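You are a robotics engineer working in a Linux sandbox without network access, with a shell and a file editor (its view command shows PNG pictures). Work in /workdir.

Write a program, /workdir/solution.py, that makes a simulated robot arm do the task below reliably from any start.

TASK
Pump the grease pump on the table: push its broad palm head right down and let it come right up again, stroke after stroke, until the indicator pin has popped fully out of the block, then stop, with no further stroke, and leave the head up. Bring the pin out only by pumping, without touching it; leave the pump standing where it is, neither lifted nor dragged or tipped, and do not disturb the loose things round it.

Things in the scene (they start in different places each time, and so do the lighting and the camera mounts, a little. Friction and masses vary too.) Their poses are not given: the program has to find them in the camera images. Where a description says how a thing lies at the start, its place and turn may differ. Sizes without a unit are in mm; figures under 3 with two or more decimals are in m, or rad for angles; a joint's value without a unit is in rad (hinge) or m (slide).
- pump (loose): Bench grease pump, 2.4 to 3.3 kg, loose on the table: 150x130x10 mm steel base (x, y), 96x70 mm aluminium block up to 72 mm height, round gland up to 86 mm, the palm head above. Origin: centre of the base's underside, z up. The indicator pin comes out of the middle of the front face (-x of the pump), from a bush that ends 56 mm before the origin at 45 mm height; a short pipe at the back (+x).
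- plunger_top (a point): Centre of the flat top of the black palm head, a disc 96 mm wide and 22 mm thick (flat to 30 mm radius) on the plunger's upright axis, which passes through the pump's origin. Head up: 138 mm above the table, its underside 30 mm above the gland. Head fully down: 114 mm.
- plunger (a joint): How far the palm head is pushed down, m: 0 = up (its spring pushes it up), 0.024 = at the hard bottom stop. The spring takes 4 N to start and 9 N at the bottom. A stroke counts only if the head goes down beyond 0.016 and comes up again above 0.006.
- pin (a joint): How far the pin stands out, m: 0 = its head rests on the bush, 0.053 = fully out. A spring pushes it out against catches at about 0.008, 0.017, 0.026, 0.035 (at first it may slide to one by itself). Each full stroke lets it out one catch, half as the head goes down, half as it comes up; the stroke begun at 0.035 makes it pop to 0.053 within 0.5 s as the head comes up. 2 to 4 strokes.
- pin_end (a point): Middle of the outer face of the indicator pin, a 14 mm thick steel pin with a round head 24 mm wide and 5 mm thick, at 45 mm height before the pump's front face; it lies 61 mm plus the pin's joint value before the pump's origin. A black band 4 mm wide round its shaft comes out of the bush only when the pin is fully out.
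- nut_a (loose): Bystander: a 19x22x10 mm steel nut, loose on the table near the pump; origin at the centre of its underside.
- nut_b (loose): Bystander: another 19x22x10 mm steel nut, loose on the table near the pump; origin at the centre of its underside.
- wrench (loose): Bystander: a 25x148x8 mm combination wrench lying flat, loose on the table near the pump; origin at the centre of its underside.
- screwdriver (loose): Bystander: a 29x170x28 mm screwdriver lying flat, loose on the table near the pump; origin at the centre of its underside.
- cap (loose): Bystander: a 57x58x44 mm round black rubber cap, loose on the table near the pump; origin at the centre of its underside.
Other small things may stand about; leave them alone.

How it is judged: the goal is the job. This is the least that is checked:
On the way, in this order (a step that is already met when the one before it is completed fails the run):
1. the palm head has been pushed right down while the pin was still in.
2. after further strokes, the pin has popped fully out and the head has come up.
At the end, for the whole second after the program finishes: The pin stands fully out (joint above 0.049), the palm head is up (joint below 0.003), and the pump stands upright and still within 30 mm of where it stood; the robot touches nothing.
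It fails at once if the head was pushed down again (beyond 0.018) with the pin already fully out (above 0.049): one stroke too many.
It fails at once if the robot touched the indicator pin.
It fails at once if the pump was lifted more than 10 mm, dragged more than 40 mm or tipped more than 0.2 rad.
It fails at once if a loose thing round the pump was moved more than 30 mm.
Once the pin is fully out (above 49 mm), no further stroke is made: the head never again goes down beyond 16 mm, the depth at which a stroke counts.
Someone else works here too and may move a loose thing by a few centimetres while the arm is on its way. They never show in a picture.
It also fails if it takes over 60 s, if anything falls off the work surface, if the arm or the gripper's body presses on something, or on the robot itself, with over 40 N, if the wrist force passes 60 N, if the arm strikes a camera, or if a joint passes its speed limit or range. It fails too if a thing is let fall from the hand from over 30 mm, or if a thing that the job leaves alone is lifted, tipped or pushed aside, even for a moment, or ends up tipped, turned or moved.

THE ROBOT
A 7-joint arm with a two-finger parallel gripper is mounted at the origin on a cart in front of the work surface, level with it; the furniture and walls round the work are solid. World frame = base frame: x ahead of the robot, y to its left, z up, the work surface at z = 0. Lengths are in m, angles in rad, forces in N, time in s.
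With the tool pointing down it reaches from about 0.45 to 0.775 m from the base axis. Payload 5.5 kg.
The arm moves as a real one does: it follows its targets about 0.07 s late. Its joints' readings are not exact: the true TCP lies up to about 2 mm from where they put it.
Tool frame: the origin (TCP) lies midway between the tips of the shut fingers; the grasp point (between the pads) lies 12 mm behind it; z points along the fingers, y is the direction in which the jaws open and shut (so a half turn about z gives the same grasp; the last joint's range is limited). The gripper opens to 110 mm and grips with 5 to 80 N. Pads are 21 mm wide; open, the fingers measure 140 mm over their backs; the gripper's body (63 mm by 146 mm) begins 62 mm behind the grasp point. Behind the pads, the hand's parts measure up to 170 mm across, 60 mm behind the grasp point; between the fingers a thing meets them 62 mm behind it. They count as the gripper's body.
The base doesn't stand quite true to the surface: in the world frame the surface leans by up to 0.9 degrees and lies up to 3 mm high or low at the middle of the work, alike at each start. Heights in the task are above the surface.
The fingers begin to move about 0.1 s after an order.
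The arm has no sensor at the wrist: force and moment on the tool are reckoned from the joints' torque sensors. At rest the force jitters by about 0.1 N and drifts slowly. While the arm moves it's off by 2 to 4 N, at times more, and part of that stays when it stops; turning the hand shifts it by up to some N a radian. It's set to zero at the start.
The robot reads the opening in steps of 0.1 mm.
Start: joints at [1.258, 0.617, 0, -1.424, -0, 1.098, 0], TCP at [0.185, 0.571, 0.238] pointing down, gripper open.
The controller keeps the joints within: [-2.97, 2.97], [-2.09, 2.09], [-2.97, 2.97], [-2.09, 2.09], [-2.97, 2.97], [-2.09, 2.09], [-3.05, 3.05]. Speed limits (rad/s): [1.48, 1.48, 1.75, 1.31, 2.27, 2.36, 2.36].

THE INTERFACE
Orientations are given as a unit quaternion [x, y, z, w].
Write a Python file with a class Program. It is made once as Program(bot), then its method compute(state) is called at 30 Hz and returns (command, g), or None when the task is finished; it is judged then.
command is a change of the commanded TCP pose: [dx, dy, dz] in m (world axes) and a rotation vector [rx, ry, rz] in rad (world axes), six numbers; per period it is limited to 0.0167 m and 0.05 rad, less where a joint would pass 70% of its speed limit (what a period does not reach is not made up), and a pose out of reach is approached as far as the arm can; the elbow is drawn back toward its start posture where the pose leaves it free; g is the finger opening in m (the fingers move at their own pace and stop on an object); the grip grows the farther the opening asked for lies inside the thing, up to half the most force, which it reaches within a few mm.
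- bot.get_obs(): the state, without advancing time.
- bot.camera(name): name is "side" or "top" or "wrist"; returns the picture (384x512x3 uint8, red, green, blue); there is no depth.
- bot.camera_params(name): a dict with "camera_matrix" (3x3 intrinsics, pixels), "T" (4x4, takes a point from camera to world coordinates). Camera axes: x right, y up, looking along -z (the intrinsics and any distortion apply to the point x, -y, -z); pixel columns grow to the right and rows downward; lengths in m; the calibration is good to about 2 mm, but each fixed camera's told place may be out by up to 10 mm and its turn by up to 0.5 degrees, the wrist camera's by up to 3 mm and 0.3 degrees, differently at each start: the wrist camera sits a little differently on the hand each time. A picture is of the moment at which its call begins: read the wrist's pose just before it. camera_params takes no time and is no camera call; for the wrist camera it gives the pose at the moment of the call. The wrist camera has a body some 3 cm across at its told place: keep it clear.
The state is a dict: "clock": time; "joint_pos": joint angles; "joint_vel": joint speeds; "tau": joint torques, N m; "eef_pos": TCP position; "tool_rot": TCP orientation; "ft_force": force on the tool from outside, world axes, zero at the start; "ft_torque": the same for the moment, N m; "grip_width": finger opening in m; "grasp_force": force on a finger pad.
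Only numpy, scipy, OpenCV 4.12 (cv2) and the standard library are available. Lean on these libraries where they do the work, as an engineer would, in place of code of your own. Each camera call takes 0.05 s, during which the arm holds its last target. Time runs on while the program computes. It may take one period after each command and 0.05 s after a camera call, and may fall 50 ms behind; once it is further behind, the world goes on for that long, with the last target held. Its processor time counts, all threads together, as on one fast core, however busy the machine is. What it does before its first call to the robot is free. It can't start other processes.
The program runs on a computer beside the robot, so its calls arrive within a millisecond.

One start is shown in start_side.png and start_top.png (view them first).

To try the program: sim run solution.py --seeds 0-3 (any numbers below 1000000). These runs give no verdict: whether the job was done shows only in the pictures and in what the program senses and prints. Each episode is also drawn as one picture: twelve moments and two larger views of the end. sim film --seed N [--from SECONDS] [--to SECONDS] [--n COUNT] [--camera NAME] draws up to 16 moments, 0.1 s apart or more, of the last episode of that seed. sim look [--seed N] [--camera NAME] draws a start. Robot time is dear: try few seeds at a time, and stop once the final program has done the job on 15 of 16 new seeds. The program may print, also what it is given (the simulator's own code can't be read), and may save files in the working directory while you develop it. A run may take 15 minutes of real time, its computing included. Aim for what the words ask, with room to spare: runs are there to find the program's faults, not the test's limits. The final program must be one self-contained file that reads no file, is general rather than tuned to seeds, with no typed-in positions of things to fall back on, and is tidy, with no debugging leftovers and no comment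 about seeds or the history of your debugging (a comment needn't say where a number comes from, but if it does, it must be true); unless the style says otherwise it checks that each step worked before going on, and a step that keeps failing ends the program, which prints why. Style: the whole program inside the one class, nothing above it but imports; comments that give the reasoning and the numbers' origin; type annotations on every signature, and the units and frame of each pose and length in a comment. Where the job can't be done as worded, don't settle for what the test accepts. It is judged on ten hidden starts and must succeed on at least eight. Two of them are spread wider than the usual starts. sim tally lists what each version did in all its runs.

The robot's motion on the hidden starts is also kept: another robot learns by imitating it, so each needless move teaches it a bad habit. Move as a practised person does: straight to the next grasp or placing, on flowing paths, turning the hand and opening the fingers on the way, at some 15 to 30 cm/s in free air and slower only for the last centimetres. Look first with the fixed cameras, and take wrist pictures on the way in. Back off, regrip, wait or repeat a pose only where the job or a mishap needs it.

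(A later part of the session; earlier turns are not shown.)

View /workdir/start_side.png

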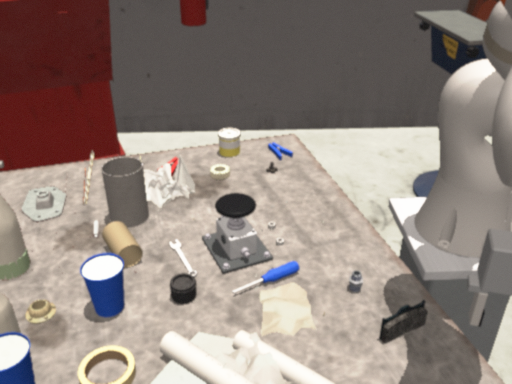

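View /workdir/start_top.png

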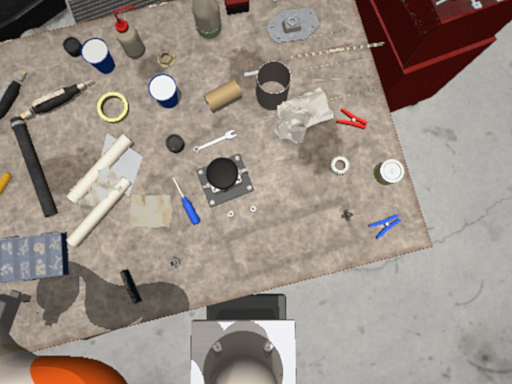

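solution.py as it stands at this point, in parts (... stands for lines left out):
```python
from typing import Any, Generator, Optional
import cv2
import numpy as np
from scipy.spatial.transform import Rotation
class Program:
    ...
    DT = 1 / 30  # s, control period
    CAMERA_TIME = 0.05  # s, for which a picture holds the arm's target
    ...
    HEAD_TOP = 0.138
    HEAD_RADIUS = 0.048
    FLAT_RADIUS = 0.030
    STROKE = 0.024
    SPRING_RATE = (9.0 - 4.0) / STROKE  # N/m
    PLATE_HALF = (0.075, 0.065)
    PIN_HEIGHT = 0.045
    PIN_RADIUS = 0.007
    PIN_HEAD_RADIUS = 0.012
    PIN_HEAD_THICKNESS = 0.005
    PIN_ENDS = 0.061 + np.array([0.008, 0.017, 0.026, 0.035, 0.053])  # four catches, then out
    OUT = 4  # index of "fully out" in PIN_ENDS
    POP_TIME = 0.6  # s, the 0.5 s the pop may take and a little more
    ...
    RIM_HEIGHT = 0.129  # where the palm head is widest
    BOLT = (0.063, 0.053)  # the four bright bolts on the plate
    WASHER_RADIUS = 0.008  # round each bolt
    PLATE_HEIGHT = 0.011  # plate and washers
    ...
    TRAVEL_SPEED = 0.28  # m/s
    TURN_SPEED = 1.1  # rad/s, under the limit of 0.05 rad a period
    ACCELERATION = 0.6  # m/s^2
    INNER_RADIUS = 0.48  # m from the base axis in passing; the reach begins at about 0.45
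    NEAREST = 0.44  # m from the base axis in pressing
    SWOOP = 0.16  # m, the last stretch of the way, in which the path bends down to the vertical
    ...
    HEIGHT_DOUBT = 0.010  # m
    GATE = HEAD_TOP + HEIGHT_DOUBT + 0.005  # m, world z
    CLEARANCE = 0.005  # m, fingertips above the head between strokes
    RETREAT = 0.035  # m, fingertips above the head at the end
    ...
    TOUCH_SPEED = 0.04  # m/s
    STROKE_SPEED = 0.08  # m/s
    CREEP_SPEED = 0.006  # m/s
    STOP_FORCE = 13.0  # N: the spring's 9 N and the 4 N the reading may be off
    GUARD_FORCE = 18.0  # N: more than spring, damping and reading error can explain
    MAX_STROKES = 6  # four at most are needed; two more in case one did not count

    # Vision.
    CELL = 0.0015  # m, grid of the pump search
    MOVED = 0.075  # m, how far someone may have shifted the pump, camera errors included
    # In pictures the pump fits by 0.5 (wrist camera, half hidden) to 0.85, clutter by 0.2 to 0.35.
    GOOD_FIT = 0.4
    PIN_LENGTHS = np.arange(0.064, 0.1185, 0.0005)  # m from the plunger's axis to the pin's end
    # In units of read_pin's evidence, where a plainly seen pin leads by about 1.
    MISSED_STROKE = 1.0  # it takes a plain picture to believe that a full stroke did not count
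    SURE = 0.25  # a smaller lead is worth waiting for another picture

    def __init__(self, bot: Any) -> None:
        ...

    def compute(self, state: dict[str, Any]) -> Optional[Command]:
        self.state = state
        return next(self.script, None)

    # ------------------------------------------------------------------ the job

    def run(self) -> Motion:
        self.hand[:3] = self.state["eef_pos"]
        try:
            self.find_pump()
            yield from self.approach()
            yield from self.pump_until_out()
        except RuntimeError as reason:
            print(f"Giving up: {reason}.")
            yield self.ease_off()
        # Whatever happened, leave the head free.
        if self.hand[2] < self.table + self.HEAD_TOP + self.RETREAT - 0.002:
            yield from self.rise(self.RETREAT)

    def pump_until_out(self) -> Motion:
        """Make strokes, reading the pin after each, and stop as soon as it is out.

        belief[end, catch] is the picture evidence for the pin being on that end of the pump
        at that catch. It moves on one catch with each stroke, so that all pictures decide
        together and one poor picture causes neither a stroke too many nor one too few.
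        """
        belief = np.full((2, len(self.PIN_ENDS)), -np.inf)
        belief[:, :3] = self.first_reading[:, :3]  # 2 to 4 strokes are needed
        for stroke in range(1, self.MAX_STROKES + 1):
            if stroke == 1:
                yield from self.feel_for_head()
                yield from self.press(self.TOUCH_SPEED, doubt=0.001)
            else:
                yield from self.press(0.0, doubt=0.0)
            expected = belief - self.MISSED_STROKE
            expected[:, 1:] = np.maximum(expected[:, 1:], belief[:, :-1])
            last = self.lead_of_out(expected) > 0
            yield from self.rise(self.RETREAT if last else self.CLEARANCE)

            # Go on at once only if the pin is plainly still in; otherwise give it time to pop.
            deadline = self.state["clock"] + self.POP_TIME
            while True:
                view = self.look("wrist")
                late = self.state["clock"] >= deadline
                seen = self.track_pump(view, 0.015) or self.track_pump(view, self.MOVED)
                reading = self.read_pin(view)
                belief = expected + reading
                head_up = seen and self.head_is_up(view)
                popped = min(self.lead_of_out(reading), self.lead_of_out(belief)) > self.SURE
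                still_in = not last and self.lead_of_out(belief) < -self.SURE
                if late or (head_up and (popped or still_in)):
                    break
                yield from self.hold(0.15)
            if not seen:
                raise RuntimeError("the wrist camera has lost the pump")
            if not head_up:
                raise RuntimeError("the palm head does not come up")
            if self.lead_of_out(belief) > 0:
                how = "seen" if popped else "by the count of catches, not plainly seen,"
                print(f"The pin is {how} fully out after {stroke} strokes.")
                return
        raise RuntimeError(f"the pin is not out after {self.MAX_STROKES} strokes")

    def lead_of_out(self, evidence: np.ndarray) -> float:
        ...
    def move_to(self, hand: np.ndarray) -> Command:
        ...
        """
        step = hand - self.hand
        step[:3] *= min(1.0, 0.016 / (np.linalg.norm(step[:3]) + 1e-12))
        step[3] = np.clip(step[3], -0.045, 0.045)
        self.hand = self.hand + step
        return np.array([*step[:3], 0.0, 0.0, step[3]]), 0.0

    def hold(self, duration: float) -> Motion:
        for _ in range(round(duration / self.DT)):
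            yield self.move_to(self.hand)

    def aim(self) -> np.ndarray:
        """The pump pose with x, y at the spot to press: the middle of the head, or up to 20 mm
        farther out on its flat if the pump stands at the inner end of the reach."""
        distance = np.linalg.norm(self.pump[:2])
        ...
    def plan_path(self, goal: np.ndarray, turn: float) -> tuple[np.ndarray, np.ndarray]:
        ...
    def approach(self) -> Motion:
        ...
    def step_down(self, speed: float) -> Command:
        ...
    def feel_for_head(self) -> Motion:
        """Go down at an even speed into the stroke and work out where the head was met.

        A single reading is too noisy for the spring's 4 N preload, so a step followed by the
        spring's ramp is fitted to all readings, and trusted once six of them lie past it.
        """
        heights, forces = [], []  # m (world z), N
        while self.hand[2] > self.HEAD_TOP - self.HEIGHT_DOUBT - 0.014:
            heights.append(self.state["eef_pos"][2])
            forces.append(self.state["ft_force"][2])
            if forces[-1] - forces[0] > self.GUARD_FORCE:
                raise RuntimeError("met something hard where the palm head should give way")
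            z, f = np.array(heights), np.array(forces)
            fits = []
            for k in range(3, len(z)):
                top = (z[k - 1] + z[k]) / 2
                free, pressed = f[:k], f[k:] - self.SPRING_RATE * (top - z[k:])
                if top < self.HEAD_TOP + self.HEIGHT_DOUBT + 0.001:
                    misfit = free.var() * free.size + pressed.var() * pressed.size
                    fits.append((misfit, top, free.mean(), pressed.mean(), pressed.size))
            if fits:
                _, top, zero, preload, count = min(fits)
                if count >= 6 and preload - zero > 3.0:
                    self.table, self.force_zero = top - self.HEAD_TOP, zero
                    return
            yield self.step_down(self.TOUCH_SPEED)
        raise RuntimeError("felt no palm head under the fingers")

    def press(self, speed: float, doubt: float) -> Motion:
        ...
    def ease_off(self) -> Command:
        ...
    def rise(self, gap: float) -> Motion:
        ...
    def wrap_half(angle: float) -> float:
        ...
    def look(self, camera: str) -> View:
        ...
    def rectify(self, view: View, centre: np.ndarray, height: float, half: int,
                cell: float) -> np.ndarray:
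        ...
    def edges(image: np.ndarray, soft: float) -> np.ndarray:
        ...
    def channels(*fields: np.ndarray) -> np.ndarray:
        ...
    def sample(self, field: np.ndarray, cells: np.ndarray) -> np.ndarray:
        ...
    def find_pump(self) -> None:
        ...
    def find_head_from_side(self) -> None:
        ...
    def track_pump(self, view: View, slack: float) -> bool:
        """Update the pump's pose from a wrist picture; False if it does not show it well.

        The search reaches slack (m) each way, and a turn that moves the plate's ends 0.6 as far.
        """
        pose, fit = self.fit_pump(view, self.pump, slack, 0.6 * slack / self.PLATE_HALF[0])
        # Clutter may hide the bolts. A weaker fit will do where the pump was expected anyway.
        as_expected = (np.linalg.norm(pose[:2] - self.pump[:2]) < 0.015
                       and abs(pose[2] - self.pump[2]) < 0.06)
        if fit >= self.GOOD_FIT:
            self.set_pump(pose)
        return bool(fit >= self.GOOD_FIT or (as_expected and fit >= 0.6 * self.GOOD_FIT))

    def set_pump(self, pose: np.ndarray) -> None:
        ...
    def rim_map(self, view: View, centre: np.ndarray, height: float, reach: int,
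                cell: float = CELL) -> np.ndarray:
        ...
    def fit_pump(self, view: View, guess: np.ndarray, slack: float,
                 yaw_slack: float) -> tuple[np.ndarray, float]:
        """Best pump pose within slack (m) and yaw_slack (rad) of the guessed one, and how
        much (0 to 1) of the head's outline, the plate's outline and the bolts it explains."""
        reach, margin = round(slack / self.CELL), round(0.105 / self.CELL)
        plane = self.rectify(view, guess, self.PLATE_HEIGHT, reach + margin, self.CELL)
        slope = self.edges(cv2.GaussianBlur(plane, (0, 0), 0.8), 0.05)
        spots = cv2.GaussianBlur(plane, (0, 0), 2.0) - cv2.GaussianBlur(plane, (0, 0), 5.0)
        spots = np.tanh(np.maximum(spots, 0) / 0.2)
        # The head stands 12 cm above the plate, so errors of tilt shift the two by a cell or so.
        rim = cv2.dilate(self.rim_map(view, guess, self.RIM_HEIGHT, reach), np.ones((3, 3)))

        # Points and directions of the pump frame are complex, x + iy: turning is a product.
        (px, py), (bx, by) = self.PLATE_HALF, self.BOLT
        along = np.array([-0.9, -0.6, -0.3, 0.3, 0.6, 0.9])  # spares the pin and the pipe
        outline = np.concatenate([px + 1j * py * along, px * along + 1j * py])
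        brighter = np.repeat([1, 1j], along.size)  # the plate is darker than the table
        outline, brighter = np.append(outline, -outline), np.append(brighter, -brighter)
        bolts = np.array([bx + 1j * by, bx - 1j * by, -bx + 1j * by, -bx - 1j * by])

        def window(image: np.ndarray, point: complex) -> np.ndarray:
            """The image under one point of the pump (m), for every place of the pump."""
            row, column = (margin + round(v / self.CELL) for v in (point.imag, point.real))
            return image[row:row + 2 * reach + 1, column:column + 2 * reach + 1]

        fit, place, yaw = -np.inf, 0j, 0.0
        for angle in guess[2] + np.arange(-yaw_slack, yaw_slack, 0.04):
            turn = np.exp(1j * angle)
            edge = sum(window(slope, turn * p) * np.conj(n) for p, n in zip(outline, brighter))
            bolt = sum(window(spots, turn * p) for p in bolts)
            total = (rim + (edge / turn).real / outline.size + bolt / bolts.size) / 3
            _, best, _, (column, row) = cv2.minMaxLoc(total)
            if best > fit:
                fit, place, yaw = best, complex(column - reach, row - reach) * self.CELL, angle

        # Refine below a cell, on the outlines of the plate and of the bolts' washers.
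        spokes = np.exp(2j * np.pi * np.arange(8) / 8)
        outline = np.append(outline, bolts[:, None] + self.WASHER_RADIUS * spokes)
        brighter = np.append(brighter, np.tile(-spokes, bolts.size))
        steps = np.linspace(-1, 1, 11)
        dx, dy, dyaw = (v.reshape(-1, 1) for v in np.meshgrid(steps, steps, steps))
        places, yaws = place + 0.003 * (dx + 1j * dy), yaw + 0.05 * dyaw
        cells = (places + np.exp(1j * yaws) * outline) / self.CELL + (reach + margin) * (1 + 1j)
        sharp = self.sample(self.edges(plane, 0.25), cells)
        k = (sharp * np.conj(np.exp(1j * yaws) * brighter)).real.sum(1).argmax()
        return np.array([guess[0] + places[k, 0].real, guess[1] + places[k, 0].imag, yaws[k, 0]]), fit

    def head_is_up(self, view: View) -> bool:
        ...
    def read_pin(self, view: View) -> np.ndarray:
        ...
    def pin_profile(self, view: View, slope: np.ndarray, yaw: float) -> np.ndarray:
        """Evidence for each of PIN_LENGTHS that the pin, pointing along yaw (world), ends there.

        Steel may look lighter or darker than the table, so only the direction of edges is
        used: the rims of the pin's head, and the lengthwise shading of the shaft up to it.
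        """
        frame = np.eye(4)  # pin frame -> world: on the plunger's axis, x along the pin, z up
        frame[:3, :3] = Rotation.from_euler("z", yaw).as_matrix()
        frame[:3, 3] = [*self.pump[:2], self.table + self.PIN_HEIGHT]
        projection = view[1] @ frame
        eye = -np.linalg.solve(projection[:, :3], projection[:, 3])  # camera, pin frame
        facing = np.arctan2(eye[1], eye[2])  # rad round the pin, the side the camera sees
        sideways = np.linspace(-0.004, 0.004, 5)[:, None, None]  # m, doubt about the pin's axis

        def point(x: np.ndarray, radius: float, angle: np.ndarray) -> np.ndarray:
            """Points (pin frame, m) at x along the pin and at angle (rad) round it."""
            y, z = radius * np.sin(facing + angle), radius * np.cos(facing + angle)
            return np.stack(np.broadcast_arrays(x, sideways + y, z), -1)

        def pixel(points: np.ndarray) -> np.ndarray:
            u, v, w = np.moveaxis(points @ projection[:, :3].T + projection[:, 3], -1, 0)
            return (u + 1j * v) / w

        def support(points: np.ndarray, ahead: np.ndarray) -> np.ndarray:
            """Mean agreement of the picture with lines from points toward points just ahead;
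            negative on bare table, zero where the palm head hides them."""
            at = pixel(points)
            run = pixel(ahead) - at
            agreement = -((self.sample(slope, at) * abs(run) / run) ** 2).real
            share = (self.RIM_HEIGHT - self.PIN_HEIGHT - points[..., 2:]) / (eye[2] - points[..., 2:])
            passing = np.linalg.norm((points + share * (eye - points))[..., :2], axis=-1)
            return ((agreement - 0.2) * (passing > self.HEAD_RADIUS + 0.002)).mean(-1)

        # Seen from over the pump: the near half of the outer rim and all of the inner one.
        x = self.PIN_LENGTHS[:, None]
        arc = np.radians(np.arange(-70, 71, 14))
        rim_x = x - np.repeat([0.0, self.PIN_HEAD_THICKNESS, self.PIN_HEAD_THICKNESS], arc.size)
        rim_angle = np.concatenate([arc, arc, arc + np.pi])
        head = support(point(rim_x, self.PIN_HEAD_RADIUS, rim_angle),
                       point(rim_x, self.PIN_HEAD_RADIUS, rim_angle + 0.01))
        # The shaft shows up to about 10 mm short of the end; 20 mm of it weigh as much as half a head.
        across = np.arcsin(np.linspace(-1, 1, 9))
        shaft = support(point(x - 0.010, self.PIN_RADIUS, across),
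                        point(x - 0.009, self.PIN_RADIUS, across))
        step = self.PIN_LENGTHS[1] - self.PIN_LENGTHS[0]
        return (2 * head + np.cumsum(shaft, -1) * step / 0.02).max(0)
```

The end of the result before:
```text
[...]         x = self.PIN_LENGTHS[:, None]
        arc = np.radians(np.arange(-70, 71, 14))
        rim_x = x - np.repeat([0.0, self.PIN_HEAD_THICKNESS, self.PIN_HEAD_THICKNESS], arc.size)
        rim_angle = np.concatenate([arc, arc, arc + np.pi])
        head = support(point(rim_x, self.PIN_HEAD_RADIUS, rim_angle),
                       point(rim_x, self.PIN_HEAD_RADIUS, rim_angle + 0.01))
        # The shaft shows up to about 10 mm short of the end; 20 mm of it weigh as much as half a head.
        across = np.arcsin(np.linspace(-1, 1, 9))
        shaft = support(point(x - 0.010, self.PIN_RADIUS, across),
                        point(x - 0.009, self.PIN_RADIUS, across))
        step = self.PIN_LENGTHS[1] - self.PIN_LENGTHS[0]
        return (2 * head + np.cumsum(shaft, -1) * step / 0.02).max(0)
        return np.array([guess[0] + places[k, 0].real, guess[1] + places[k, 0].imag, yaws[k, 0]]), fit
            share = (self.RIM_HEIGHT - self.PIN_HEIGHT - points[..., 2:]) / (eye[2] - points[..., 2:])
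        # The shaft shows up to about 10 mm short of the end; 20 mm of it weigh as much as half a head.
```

```bash
cd /workdir; python3 - <<'E'
s=open('solution.py').read()
def rep(a,b):
    global s
    assert s.count(a)==1,a
    s=s.replace(a,b)
rep('''        return np.array([guess[0] + places[k, 0].real, guess[1] + places[k, 0].imag, yaws[k, 0]]), fit
''','''        place, yaw = places[k, 0], yaws[k, 0]
        return np.array([guess[0] + place.real, guess[1] + place.imag, yaw]), fit
''')
rep('''            share = (self.RIM_HEIGHT - self.PIN_HEIGHT - points[..., 2:]) / (eye[2] - points[..., 2:])
''','''            z = points[..., 2:]
            share = (self.RIM_HEIGHT - self.PIN_HEIGHT - z) / (eye[2] - z)  # of the line of sight
''')
rep("        # The shaft shows up to about 10 mm short of the end; 20 mm of it weigh as much as half a head.\n","        # The shaft shows up to about 10 mm short of the end; 40 mm of it count like the head.\n")
rep("if count >= 6 and preload - zero > 3.0:","if count >= 6 and preload - zero > 2.5:  # N, over half the preload")
rep('''        def pixel(points: np.ndarray) -> np.ndarray:
''','''        def pixel(points: np.ndarray) -> np.ndarray:
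            """Points (pin frame, m) in the picture, as column + i row."""
''')
rep('''    def hold(self, duration: float) -> Motion:
''','''    def hold(self, duration: float) -> Motion:
        """Stand still for duration (s)."""
''')
rep('''    def run(self) -> Motion:
''','''    def run(self) -> Motion:
        """The whole job, as one command for each period."""
''')
rep("self.track_pump(view, 0.015) or","self.track_pump(view, self.IN_PLACE) or")
rep("self.pump[:2]) < 0.015","self.pump[:2]) < self.IN_PLACE")
rep("    MOVED = 0.075","    IN_PLACE = 0.015  # m, how far the cameras may disagree about a pump that has not moved\n    MOVED = 0.075")
rep("# In pictures the pump fits by 0.5 (wrist camera, half hidden) to 0.85, clutter by 0.2 to 0.35.","# In pictures the pump fits by about 0.5 (half hidden) to 0.85, clutter by up to about 0.35.")
open('solution.py','w').write(s)
E
awk 'length>100' solution.py; sim run solution.py --seeds 5000-5007
```

```text
seed 5000: ran (8.47 s, 0.07 s of it while the program computed)
  peaks (forces smoothed over 0.04 s; joint_speed as a share of its limit): {'wrist_N': 18.75, 'joint_speed': 0.4}
  printed:
    The pin is seen fully out after 2 strokes.
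seed 5001: ran (8.9 s, 0.05 s of it while the program computed)
  peaks (forces smoothed over 0.04 s; joint_speed as a share of its limit): {'wrist_N': 20.4, 'joint_speed': 0.36}
  printed:
    The pin is seen fully out after 3 strokes.
seed 5002: ran (9.52 s, 0.07 s of it while the program computed)
  peaks (forces smoothed over 0.04 s; joint_speed as a share of its limit): {'wrist_N': 18.11, 'joint_speed': 0.35}
  printed:
    The pin is seen fully out after 3 strokes.
seed 5003: ran (10.11 s, 0.06 s of it while the program computed)
  peaks (forces smoothed over 0.04 s; joint_speed as a share of its limit): {'wrist_N': 15.58, 'joint_speed': 0.38}
  printed:
    The pin is seen fully out after 3 strokes.
seed 5004: ran (9.28 s, 0.07 s of it while the program computed)
  peaks (forces smoothed over 0.04 s; joint_speed as a share of its limit): {'wrist_N': 18.97, 'joint_speed': 0.35}
  printed:
    The pin is seen fully out after 3 strokes.
seed 5005: ran (9.23 s, 0.05 s of it while the program computed)
  peaks (forces smoothed over 0.04 s; joint_speed as a share of its limit): {'wrist_N': 19.89, 'joint_speed': 0.37}
  printed:
    The pin is seen fully out after 3 strokes.
seed 5006: ran (10.6 s, 0.07 s of it while the program computed)
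  peaks (forces smoothed over 0.04 s; joint_speed as a share of its limit): {'wrist_N': 18.19, 'joint_speed': 0.35}
  printed:
    The pin is seen fully out after 4 strokes.
seed 5007: ran (8.8 s, 0.1 s of it while the program computed)
  peaks (forces smoothed over 0.04 s; joint_speed as a share of its limit): {'wrist_N': 19.56, 'joint_speed': 0.38}
  printed:
    The pin is seen fully out after 2 strokes.
seed 5000 drawn, picture: /workdir/pics/film_40_5000.png
seed 5001 drawn, picture: /workdir/pics/film_40_5001.png
seed 5002 drawn, picture: /workdir/pics/film_40_5002.png
seed 5003 drawn, picture: /workdir/pics/film_40_5003.png
seed 5004 drawn, picture: /workdir/pics/film_40_5004.png
seed 5005 drawn, picture: /workdir/pics/film_40_5005.png
seed 5006 drawn, picture: /workdir/pics/film_40_5006.png
seed 5007 drawn, picture: /workdir/pics/film_40_5007.png
8 run
```

```bash
cd /workdir; sim run solution.py --seeds 5008-5015 | grep -v drawn; sim film --seed 5007 --camera wrist --from 4.2 --n 16
```

```text
seed 5008: ran (9.22 s, 0.07 s of it while the program computed)
  peaks (forces smoothed over 0.04 s; joint_speed as a share of its limit): {'wrist_N': 19.45, 'joint_speed': 0.37}
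  printed:
    The pin is seen fully out after 3 strokes.
seed 5009: ran (9.65 s, 0.07 s of it while the program computed)
  peaks (forces smoothed over 0.04 s; joint_speed as a share of its limit): {'wrist_N': 16.65, 'joint_speed': 0.39}
  printed:
    The pin is seen fully out after 3 strokes.
seed 5010: ran (9.68 s, 0.07 s of it while the program computed)
  peaks (forces smoothed over 0.04 s; joint_speed as a share of its limit): {'wrist_N': 21.7, 'joint_speed': 0.39}
  printed:
    The pin is seen fully out after 3 strokes.
seed 5011: ran (11.38 s, 0.05 s of it while the program computed)
  peaks (forces smoothed over 0.04 s; joint_speed as a share of its limit): {'wrist_N': 16.15, 'joint_speed': 0.37}
  printed:
    The pin is seen fully out after 4 strokes.
seed 5012: ran (9.12 s, 0.07 s of it while the program computed)
  peaks (forces smoothed over 0.04 s; joint_speed as a share of its limit): {'wrist_N': 18.37, 'joint_speed': 0.32}
  printed:
    The pin is seen fully out after 3 strokes.
seed 5013: ran (9.12 s, 0.07 s of it while the program computed)
  peaks (forces smoothed over 0.04 s; joint_speed as a share of its limit): {'wrist_N': 20.61, 'joint_speed': 0.37}
  printed:
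    The pin is seen fully out after 3 strokes.
seed 5014: ran (9.62 s, 0.07 s of it while the program computed)
  peaks (forces smoothed over 0.04 s; joint_speed as a share of its limit): {'wrist_N': 16.39, 'joint_speed': 0.35}
  printed:
    The pin is seen fully out after 3 strokes.
seed 5015: ran (9.72 s)
  peaks (forces smoothed over 0.04 s; joint_speed as a share of its limit): {'wrist_N': 19.43, 'joint_speed': 0.37}
  printed:
    The pin is seen fully out after 3 strokes.
8 run
picture: /workdir/pics/part_0_5007.png
```

View /workdir/pics/part_0_5007.png

```bash
cd /workdir; i=5000; for T in 8.47 8.9 9.52 10.11 9.28 9.23 10.6 8.8 9.22 9.65 9.68 11.38 9.12 9.12 9.62 9.72; do f=$(sim film --seed $i --camera wrist --from $(python3 -c "print($T-2.85)") --to $T --n 2 | sed 's/picture: //'); cp $f lk/e$i.png; i=$((i+1)); done; python3 -c "
import cv2;print(cv2.imread('lk/e5000.png').shape)"
```

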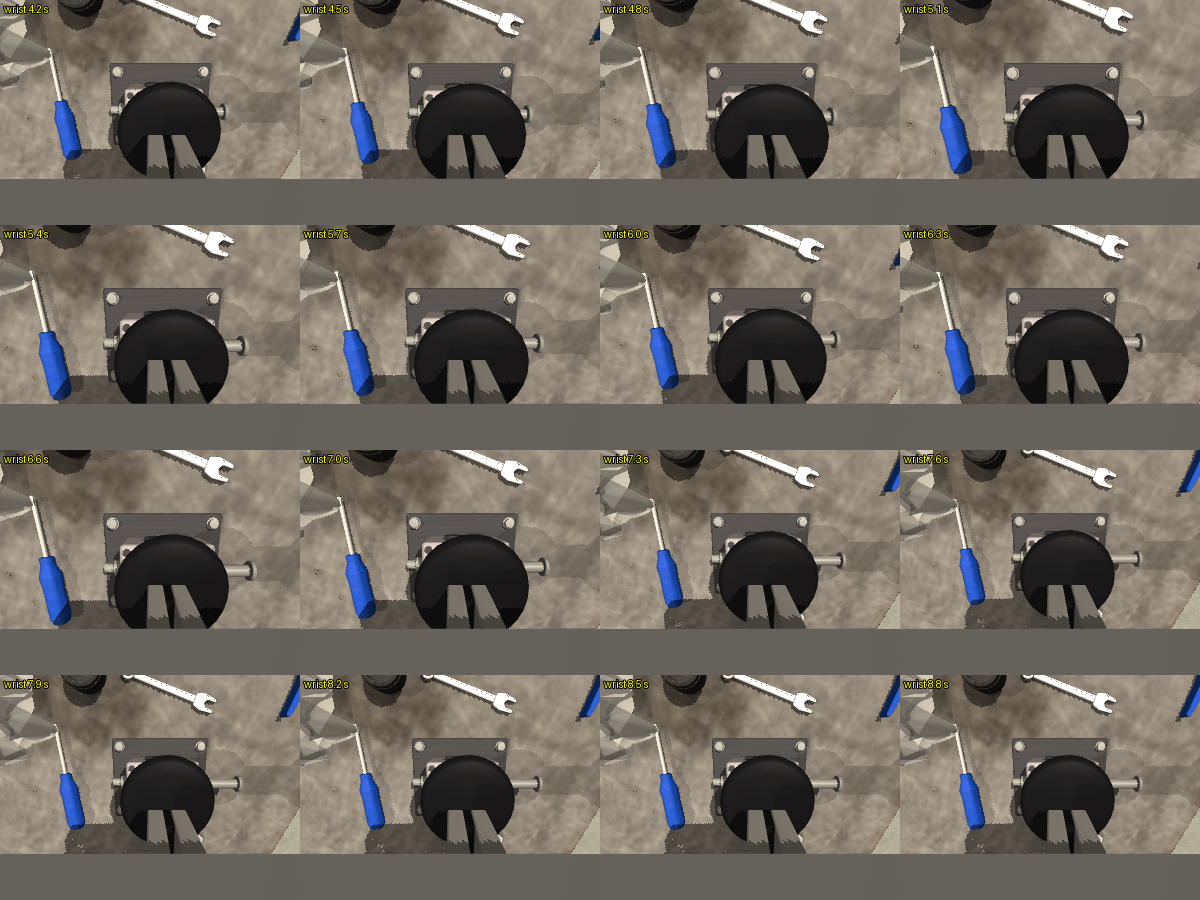

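```text
(450, 1200, 3)
```

```bash
cd /workdir; python3 - <<'E'
import cv2,numpy as np
t=[]
for i in range(5000,5016):
    a=cv2.imread(f'lk/e{i}.png');a=(255*(a/255)**.7).astype(np.uint8)
    b=np.hstack([a[110:340,130:530],a[110:340,730:1130]]).copy();b=cv2.resize(b,None,fx=.8,fy=.8,interpolation=cv2.INTER_AREA);cv2.putText(b,str(i),(3,15),0,.6,(0,255,255),2);t.append(b)
t+=[t[0]*0]*2
cv2.imwrite('m.png',np.vstack([np.hstack(t[i:i+3]) for i in range(0,18,3)]))
E
sim tally
```

View /workdir/m.png

```text
version 1, probe.py: 12 runs, on seeds 0-11; peak wrist force 0 N, highest fall 0 mm, largest shift of a thing to be left alone 0 mm
version 2, col.py: 2 runs, on seeds 0-1; peak wrist force 61 N, highest fall 0 mm, largest shift of a thing to be left alone 0 mm
version 3, col.py: 1 runs, on seeds 0; peak wrist force 23 N, highest fall 0 mm, largest shift of a thing to be left alone 0 mm
version 4, dev.py: 5 runs, on seeds 1-5; peak wrist force 19 N, highest fall 0 mm, largest shift of a thing to be left alone 0 mm
version 5, dev.py: 7 runs, on seeds 102,119,126,136,145,156,162; peak wrist force 24 N, highest fall 0 mm, largest shift of a thing to be left alone 0 mm
version 6, dev.py: 2 runs, on seeds 0,162; peak wrist force 18 N, highest fall 0 mm, largest shift of a thing to be left alone 0 mm
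version 7, dev.py: 2 runs, on seeds 1,145; peak wrist force 17 N, highest fall 0 mm, largest shift of a thing to be left alone 0 mm
version 8, dev.py: 1 runs, on seeds 162; peak wrist force 18 N, highest fall 0 mm, largest shift of a thing to be left alone 0 mm
version 9, solution.py as it stands: 16 runs, on seeds 5000-5015; peak wrist force 22 N, highest fall 0 mm, largest shift of a thing to be left alone 0 mm
```

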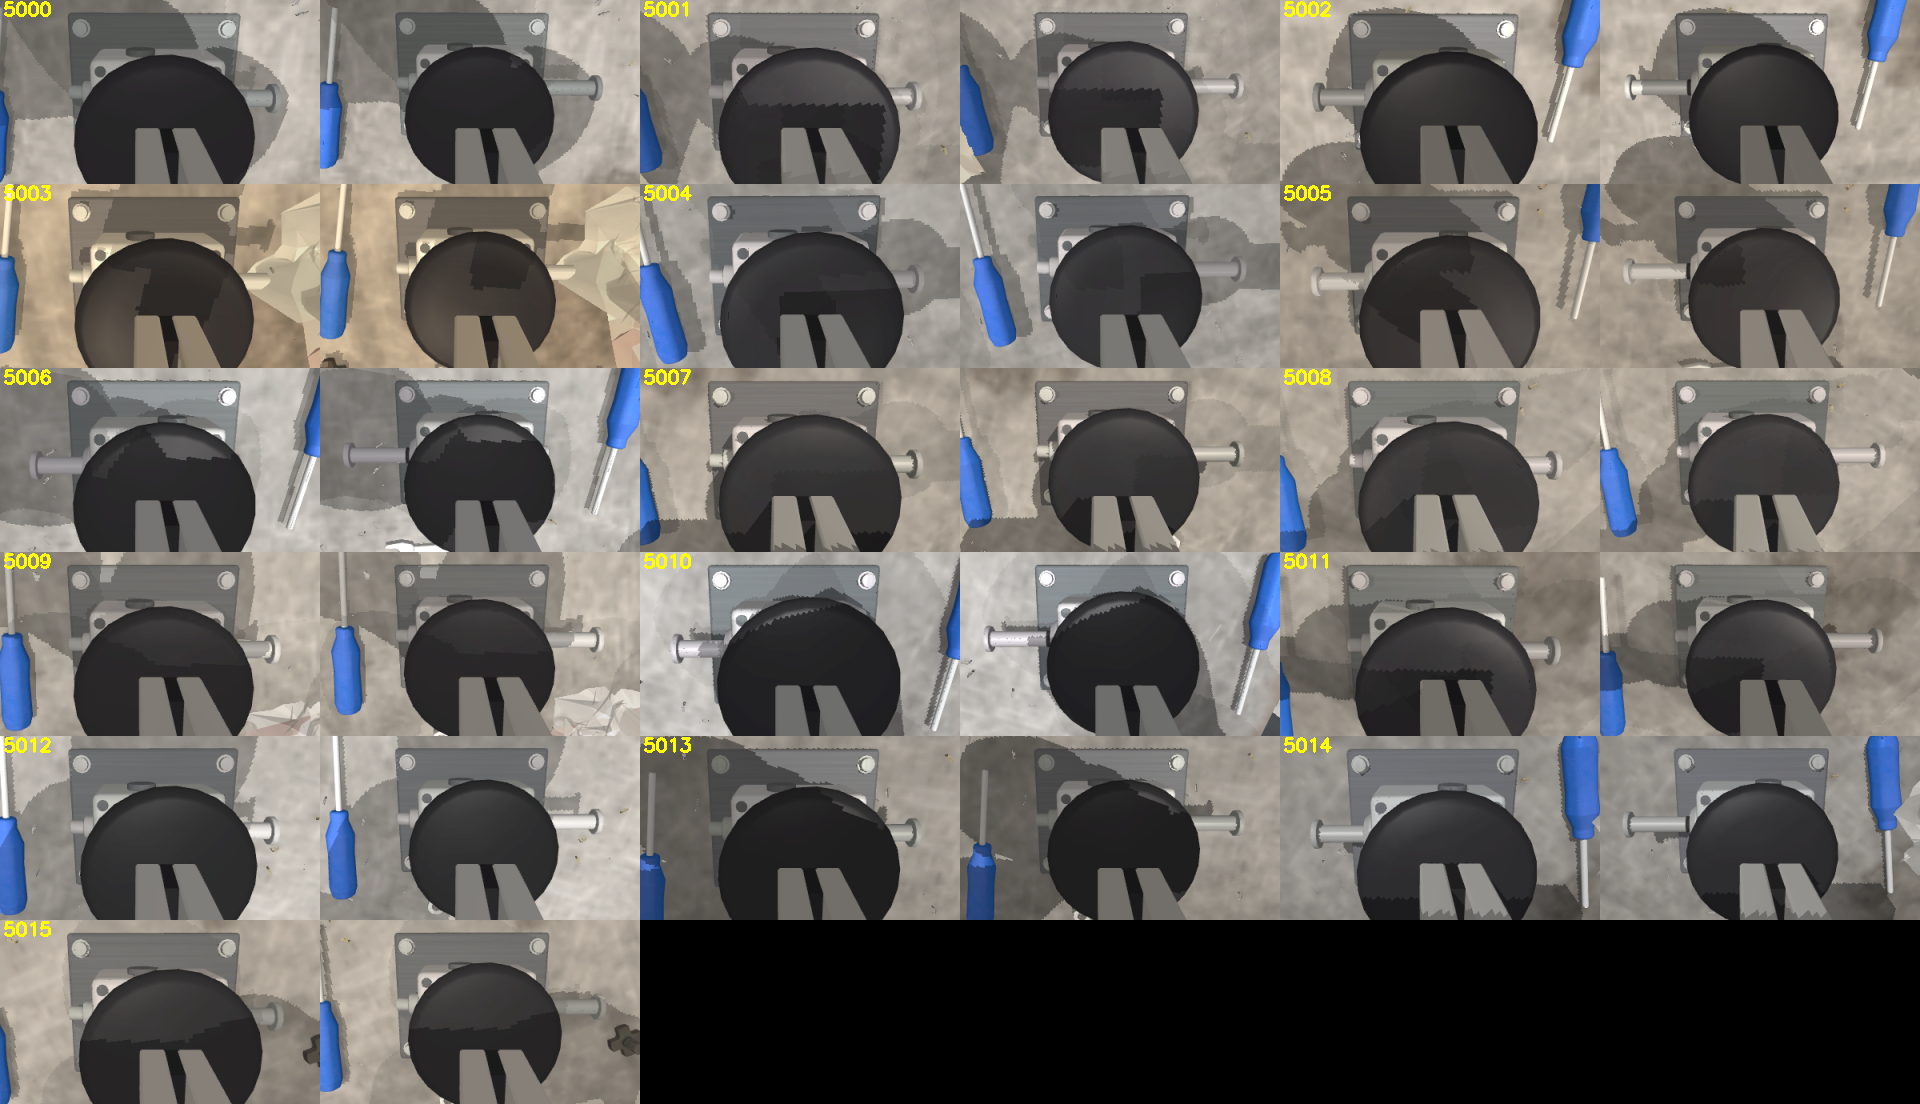

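```bash
cd /workdir; python3 - <<'E'
import subprocess,cv2,numpy as np
rows=[]
for cam in ('wrist','side'):
    t=[]
    for a,b in ((3.6,6.0),(7.3,10.1)):
        f=subprocess.check_output(f'sim film --seed 5003 --camera {cam} --from {a} --to {b} --n 2',shell=True).decode().split()[-1]
        im=cv2.imread(f)
        for o in (0,600):
            c=im[130:310,o+330:o+510] if cam=='wrist' else im[170:290,o+190:o+310]
            t.append(cv2.resize(c,(480,480),interpolation=cv2.INTER_CUBIC))
    rows.append(np.hstack(t))
cv2.imwrite('m.png',np.vstack(rows))
E
mv d/r* old/; python3 mkdev.py; sim run dev.py --seeds 5003
```

View /workdir/m.png

```text
seed 5003: ran (10.3 s, 0.07 s of it while the program computed)
  peaks (forces smoothed over 0.04 s; joint_speed as a share of its limit): {'wrist_N': 15.68, 'joint_speed': 0.38}
  printed:
      t3.33 seen True d [-3.   4.5  0. ]
      t3.72 pin [ 0.08  0.45 -0.06 -0.58 -0.64] [-0.31  0.02 -0.16 -0.4   0.36] table 0.0
      t6.03 pin [ 0.02 -0.16  0.51 -0.17 -0.59] [-0.19 -0.02 -0.26 -0.45  0.11] table -0.8
      t7.28 pin [ 0.02 -0.15 -0.34 -0.24 -0.35] [-0.22 -0.04 -0.25 -0.45  0.14] table -0.8
      t8.77 pin [ 0.   -0.45 -0.47 -0.34 -0.15] [-0.23 -0.03 -0.18 -0.41  0.25] table -0.8
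      t8.95 pin [ 0.   -0.46 -0.53 -0.3  -0.15] [-0.19 -0.02 -0.14 -0.39  0.37] table -0.8
    The pin is seen fully out after 3 strokes.
    rec 1665135691 pump [ 0.62 -0.19  0.08] maxcpu 0.084 [0.79, 0.23, 0.23, 0.62, 0.58, 0.56, 0.55, 0.57, 0.55]
seed 5003 drawn, picture: /workdir/pics/film_49_5003.png
1 run
```

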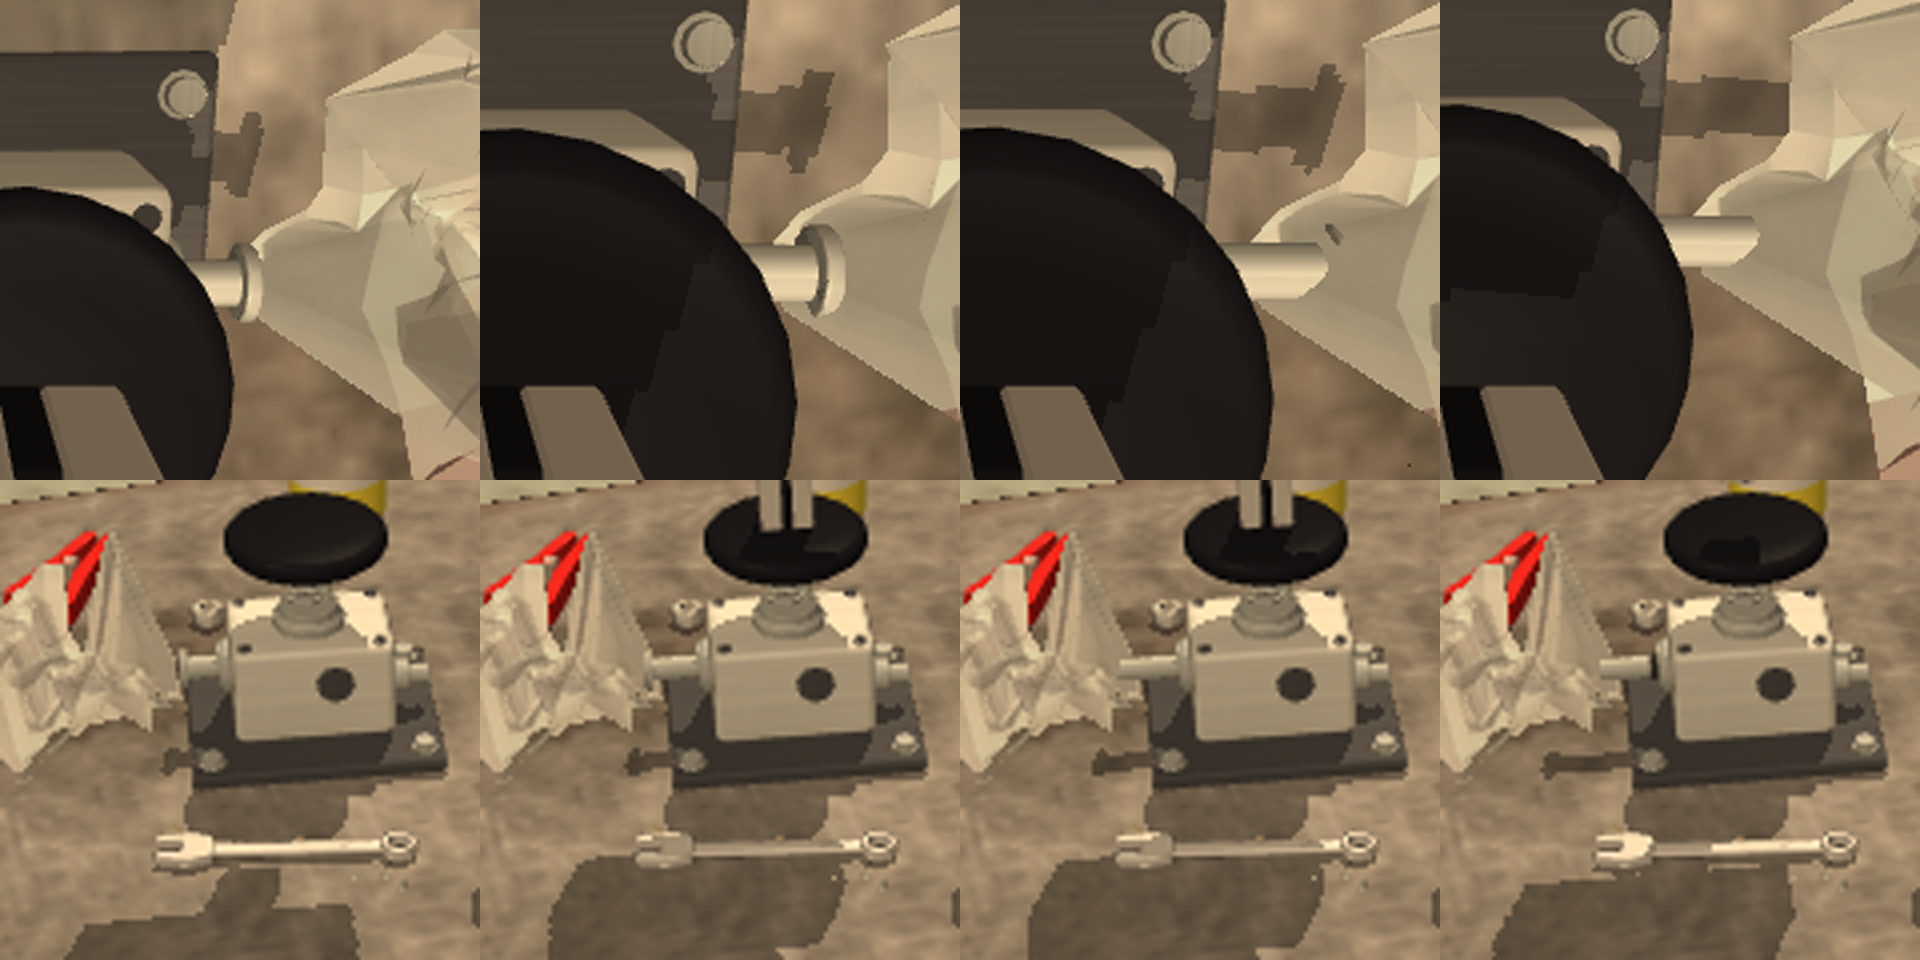

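```bash
cd /workdir; python3 - <<'E'
s=open('solution.py').read()
a="""                popped = min(self.lead_of_out(reading), self.lead_of_out(belief)) > self.SURE
"""
b="""                pin_end = reading[[belief.max(axis=1).argmax()]]  # the other end shows clutter
                popped = min(self.lead_of_out(pin_end), self.lead_of_out(belief)) > self.SURE
"""
assert a in s
open('solution.py','w').write(s.replace(a,b))
E
sim run solution.py --seeds 5003 | grep -v drawn; sim run solution.py --seeds 6000-6015 > final.log; grep -v drawn final.log | grep -v printed | paste - - - | sed 's/peaks ([^)]*)//'
grep ': ran' final.log | sed 's/seed \([0-9]*\): ran (\([0-9.]*\) s.*/\1 \2/' | while read i T; do f=$(sim film --seed $i --camera wrist --from $(python3 -c "print($T-2.85)") --to $T --n 2 | sed 's/picture: //'); cp $f lk/e$i.png; done
python3 - <<'E'
import cv2,numpy as np
t=[]
for i in range(6000,6016):
    a=cv2.imread(f'lk/e{i}.png');a=(255*(a/255)**.7).astype(np.uint8)
    b=np.hstack([a[110:340,130:530],a[110:340,730:1130]]).copy();b=cv2.resize(b,None,fx=.8,fy=.8,interpolation=cv2.INTER_AREA);cv2.putText(b,str(i),(3,15),0,.6,(0,255,255),2);t.append(b)
t+=[t[0]*0]*2
cv2.imwrite('m.png',np.vstack([np.hstack(t[i:i+3]) for i in range(0,18,3)]))
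E
sim tally | tail -2
```

View /workdir/m.png

```text
seed 5003: ran (10.84 s, 0.06 s of it while the program computed)
  peaks (forces smoothed over 0.04 s; joint_speed as a share of its limit): {'wrist_N': 15.58, 'joint_speed': 0.38}
  printed:
    The pin is by the count of catches, not plainly seen, fully out after 3 strokes.
1 run
seed 6000: ran (10.77 s, 0.07 s of it while the program computed)	  : {'wrist_N': 18.01, 'joint_speed': 0.35}	    The pin is seen fully out after 4 strokes.
seed 6001: ran (7.82 s, 0.05 s of it while the program computed)	  : {'wrist_N': 20.46, 'joint_speed': 0.38}	    The pin is seen fully out after 2 strokes.
seed 6002: ran (10.26 s, 0.06 s of it while the program computed)	  : {'wrist_N': 21.39, 'joint_speed': 0.39}	    The pin is seen fully out after 4 strokes.
seed 6003: ran (9.32 s, 0.07 s of it while the program computed)	  : {'wrist_N': 15.14, 'joint_speed': 0.36}	    The pin is seen fully out after 3 strokes.
seed 6004: ran (10.69 s, 0.06 s of it while the program computed)	  : {'wrist_N': 16.49, 'joint_speed': 0.35}	    The pin is seen fully out after 4 strokes.
seed 6005: ran (9.45 s, 0.07 s of it while the program computed)	  : {'wrist_N': 19.09, 'joint_speed': 0.37}	    The pin is seen fully out after 3 strokes.
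seed 6006: ran (10.43 s, 0.07 s of it while the program computed)	  : {'wrist_N': 22.31, 'joint_speed': 0.4}	    The pin is seen fully out after 4 strokes.
seed 6007: ran (11.04 s, 0.07 s of it while the program computed)	  : {'wrist_N': 19.19, 'joint_speed': 0.35}	    The pin is seen fully out after 4 strokes.
seed 6008: ran (9.72 s, 0.07 s of it while the program computed)	  : {'wrist_N': 19.82, 'joint_speed': 0.39}	    The pin is seen fully out after 3 strokes.
seed 6009: ran (8.62 s, 0.07 s of it while the program computed)	  : {'wrist_N': 20.64, 'joint_speed': 0.37}	    The pin is seen fully out after 3 strokes.
seed 6010: ran (8.94 s, 0.06 s of it while the program computed)	  : {'wrist_N': 17.5, 'joint_speed': 0.31}	    The pin is seen fully out after 3 strokes.
seed 6011: ran (8.04 s, 0.07 s of it while the program computed)	  : {'wrist_N': 17.8, 'joint_speed': 0.34}	    The pin is seen fully out after 2 strokes.
seed 6012: ran (9.34 s, 0.06 s of it while the program computed)	  : {'wrist_N': 17.56, 'joint_speed': 0.35}	    The pin is seen fully out after 3 strokes.
seed 6013: ran (10.48 s, 0.05 s of it while the program computed)	  : {'wrist_N': 21.17, 'joint_speed': 0.39}	    The pin is seen fully out after 4 strokes.
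seed 6014: ran (7.43 s, 0.07 s of it while the program computed)	  : {'wrist_N': 19.12, 'joint_speed': 0.35}	    The pin is seen fully out after 2 strokes.
seed 6015: ran (9.03 s, 0.08 s of it while the program computed)	  : {'wrist_N': 20.45, 'joint_speed': 0.37}	    The pin is seen fully out after 3 strokes.
16 run		
version 10, dev.py: 1 runs, on seeds 5003; peak wrist force 16 N, highest fall 0 mm, largest shift of a thing to be left alone 0 mm
version 11, solution.py as it stands: 17 runs, on seeds 5003,6000-6015; peak wrist force 22 N, highest fall 0 mm, largest shift of a thing to be left alone 0 mm
```

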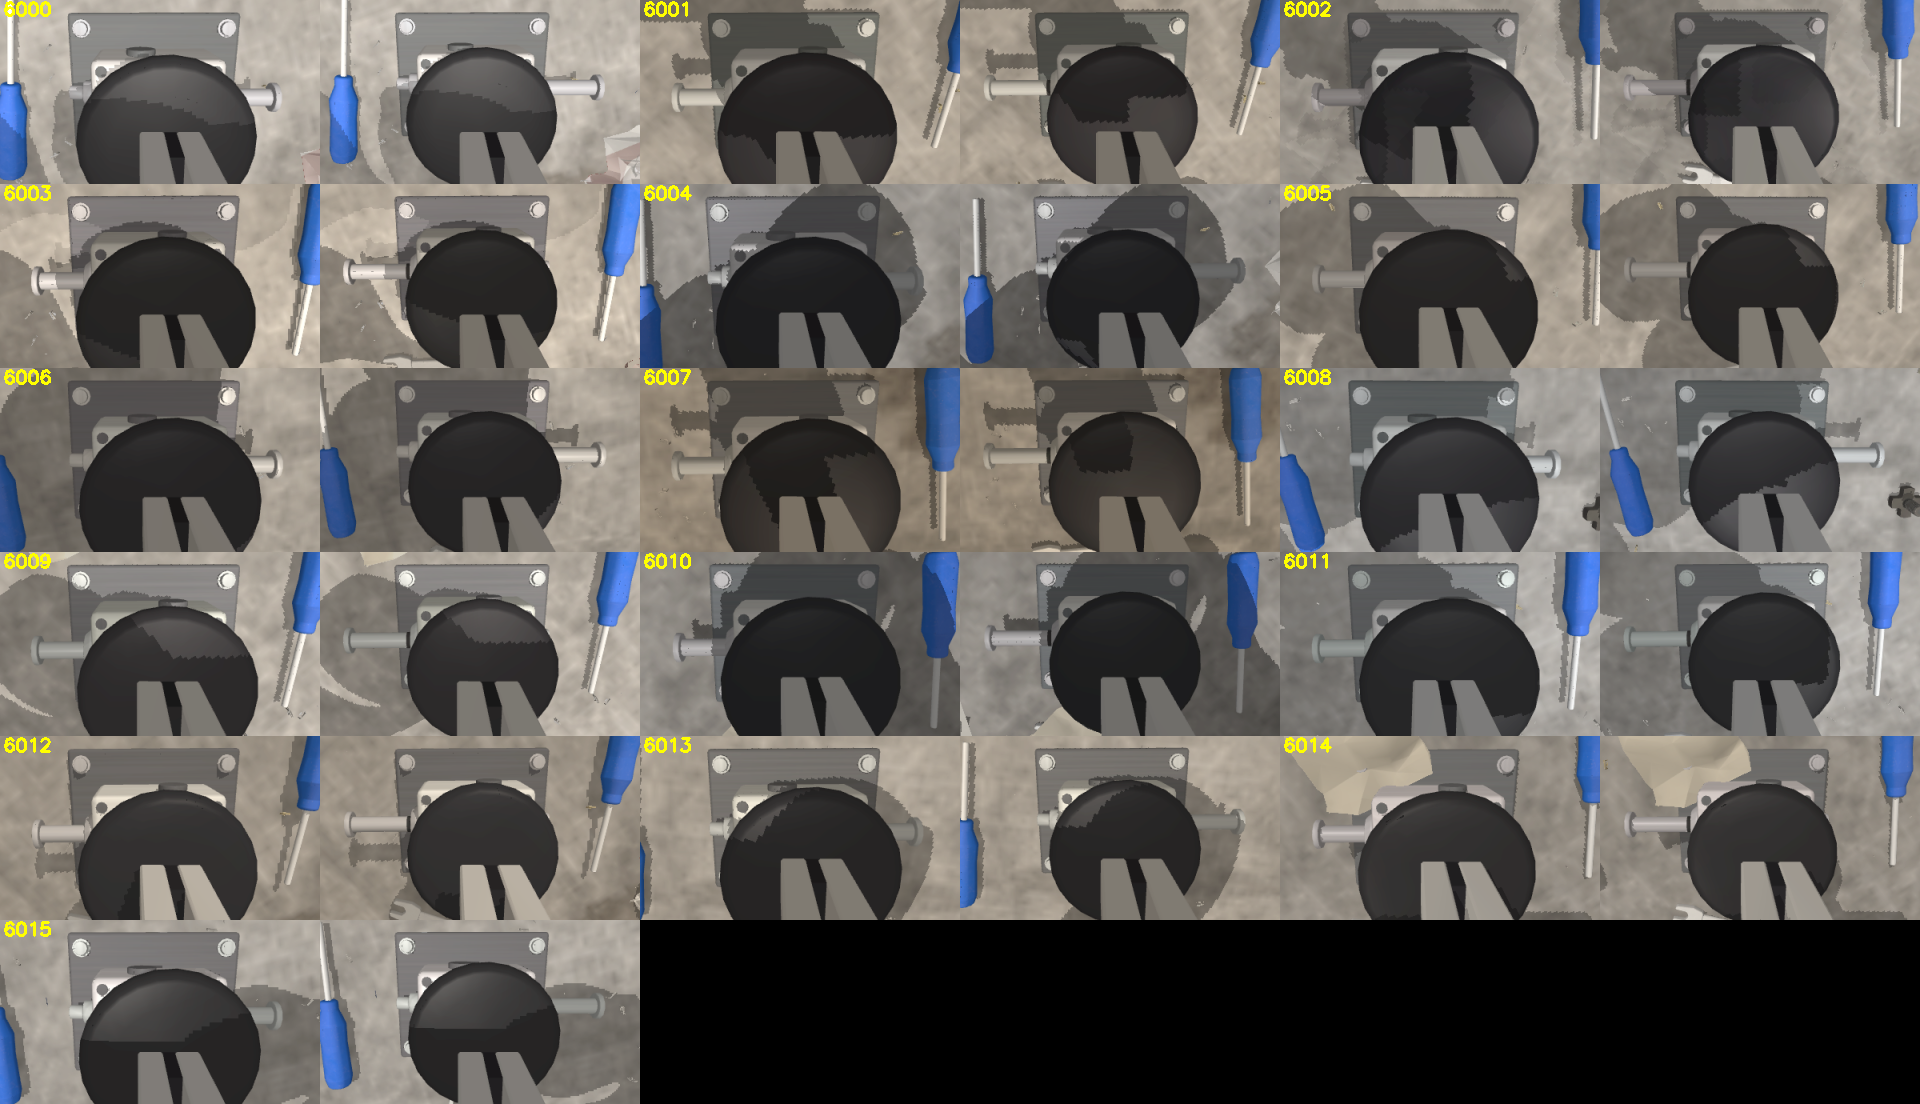

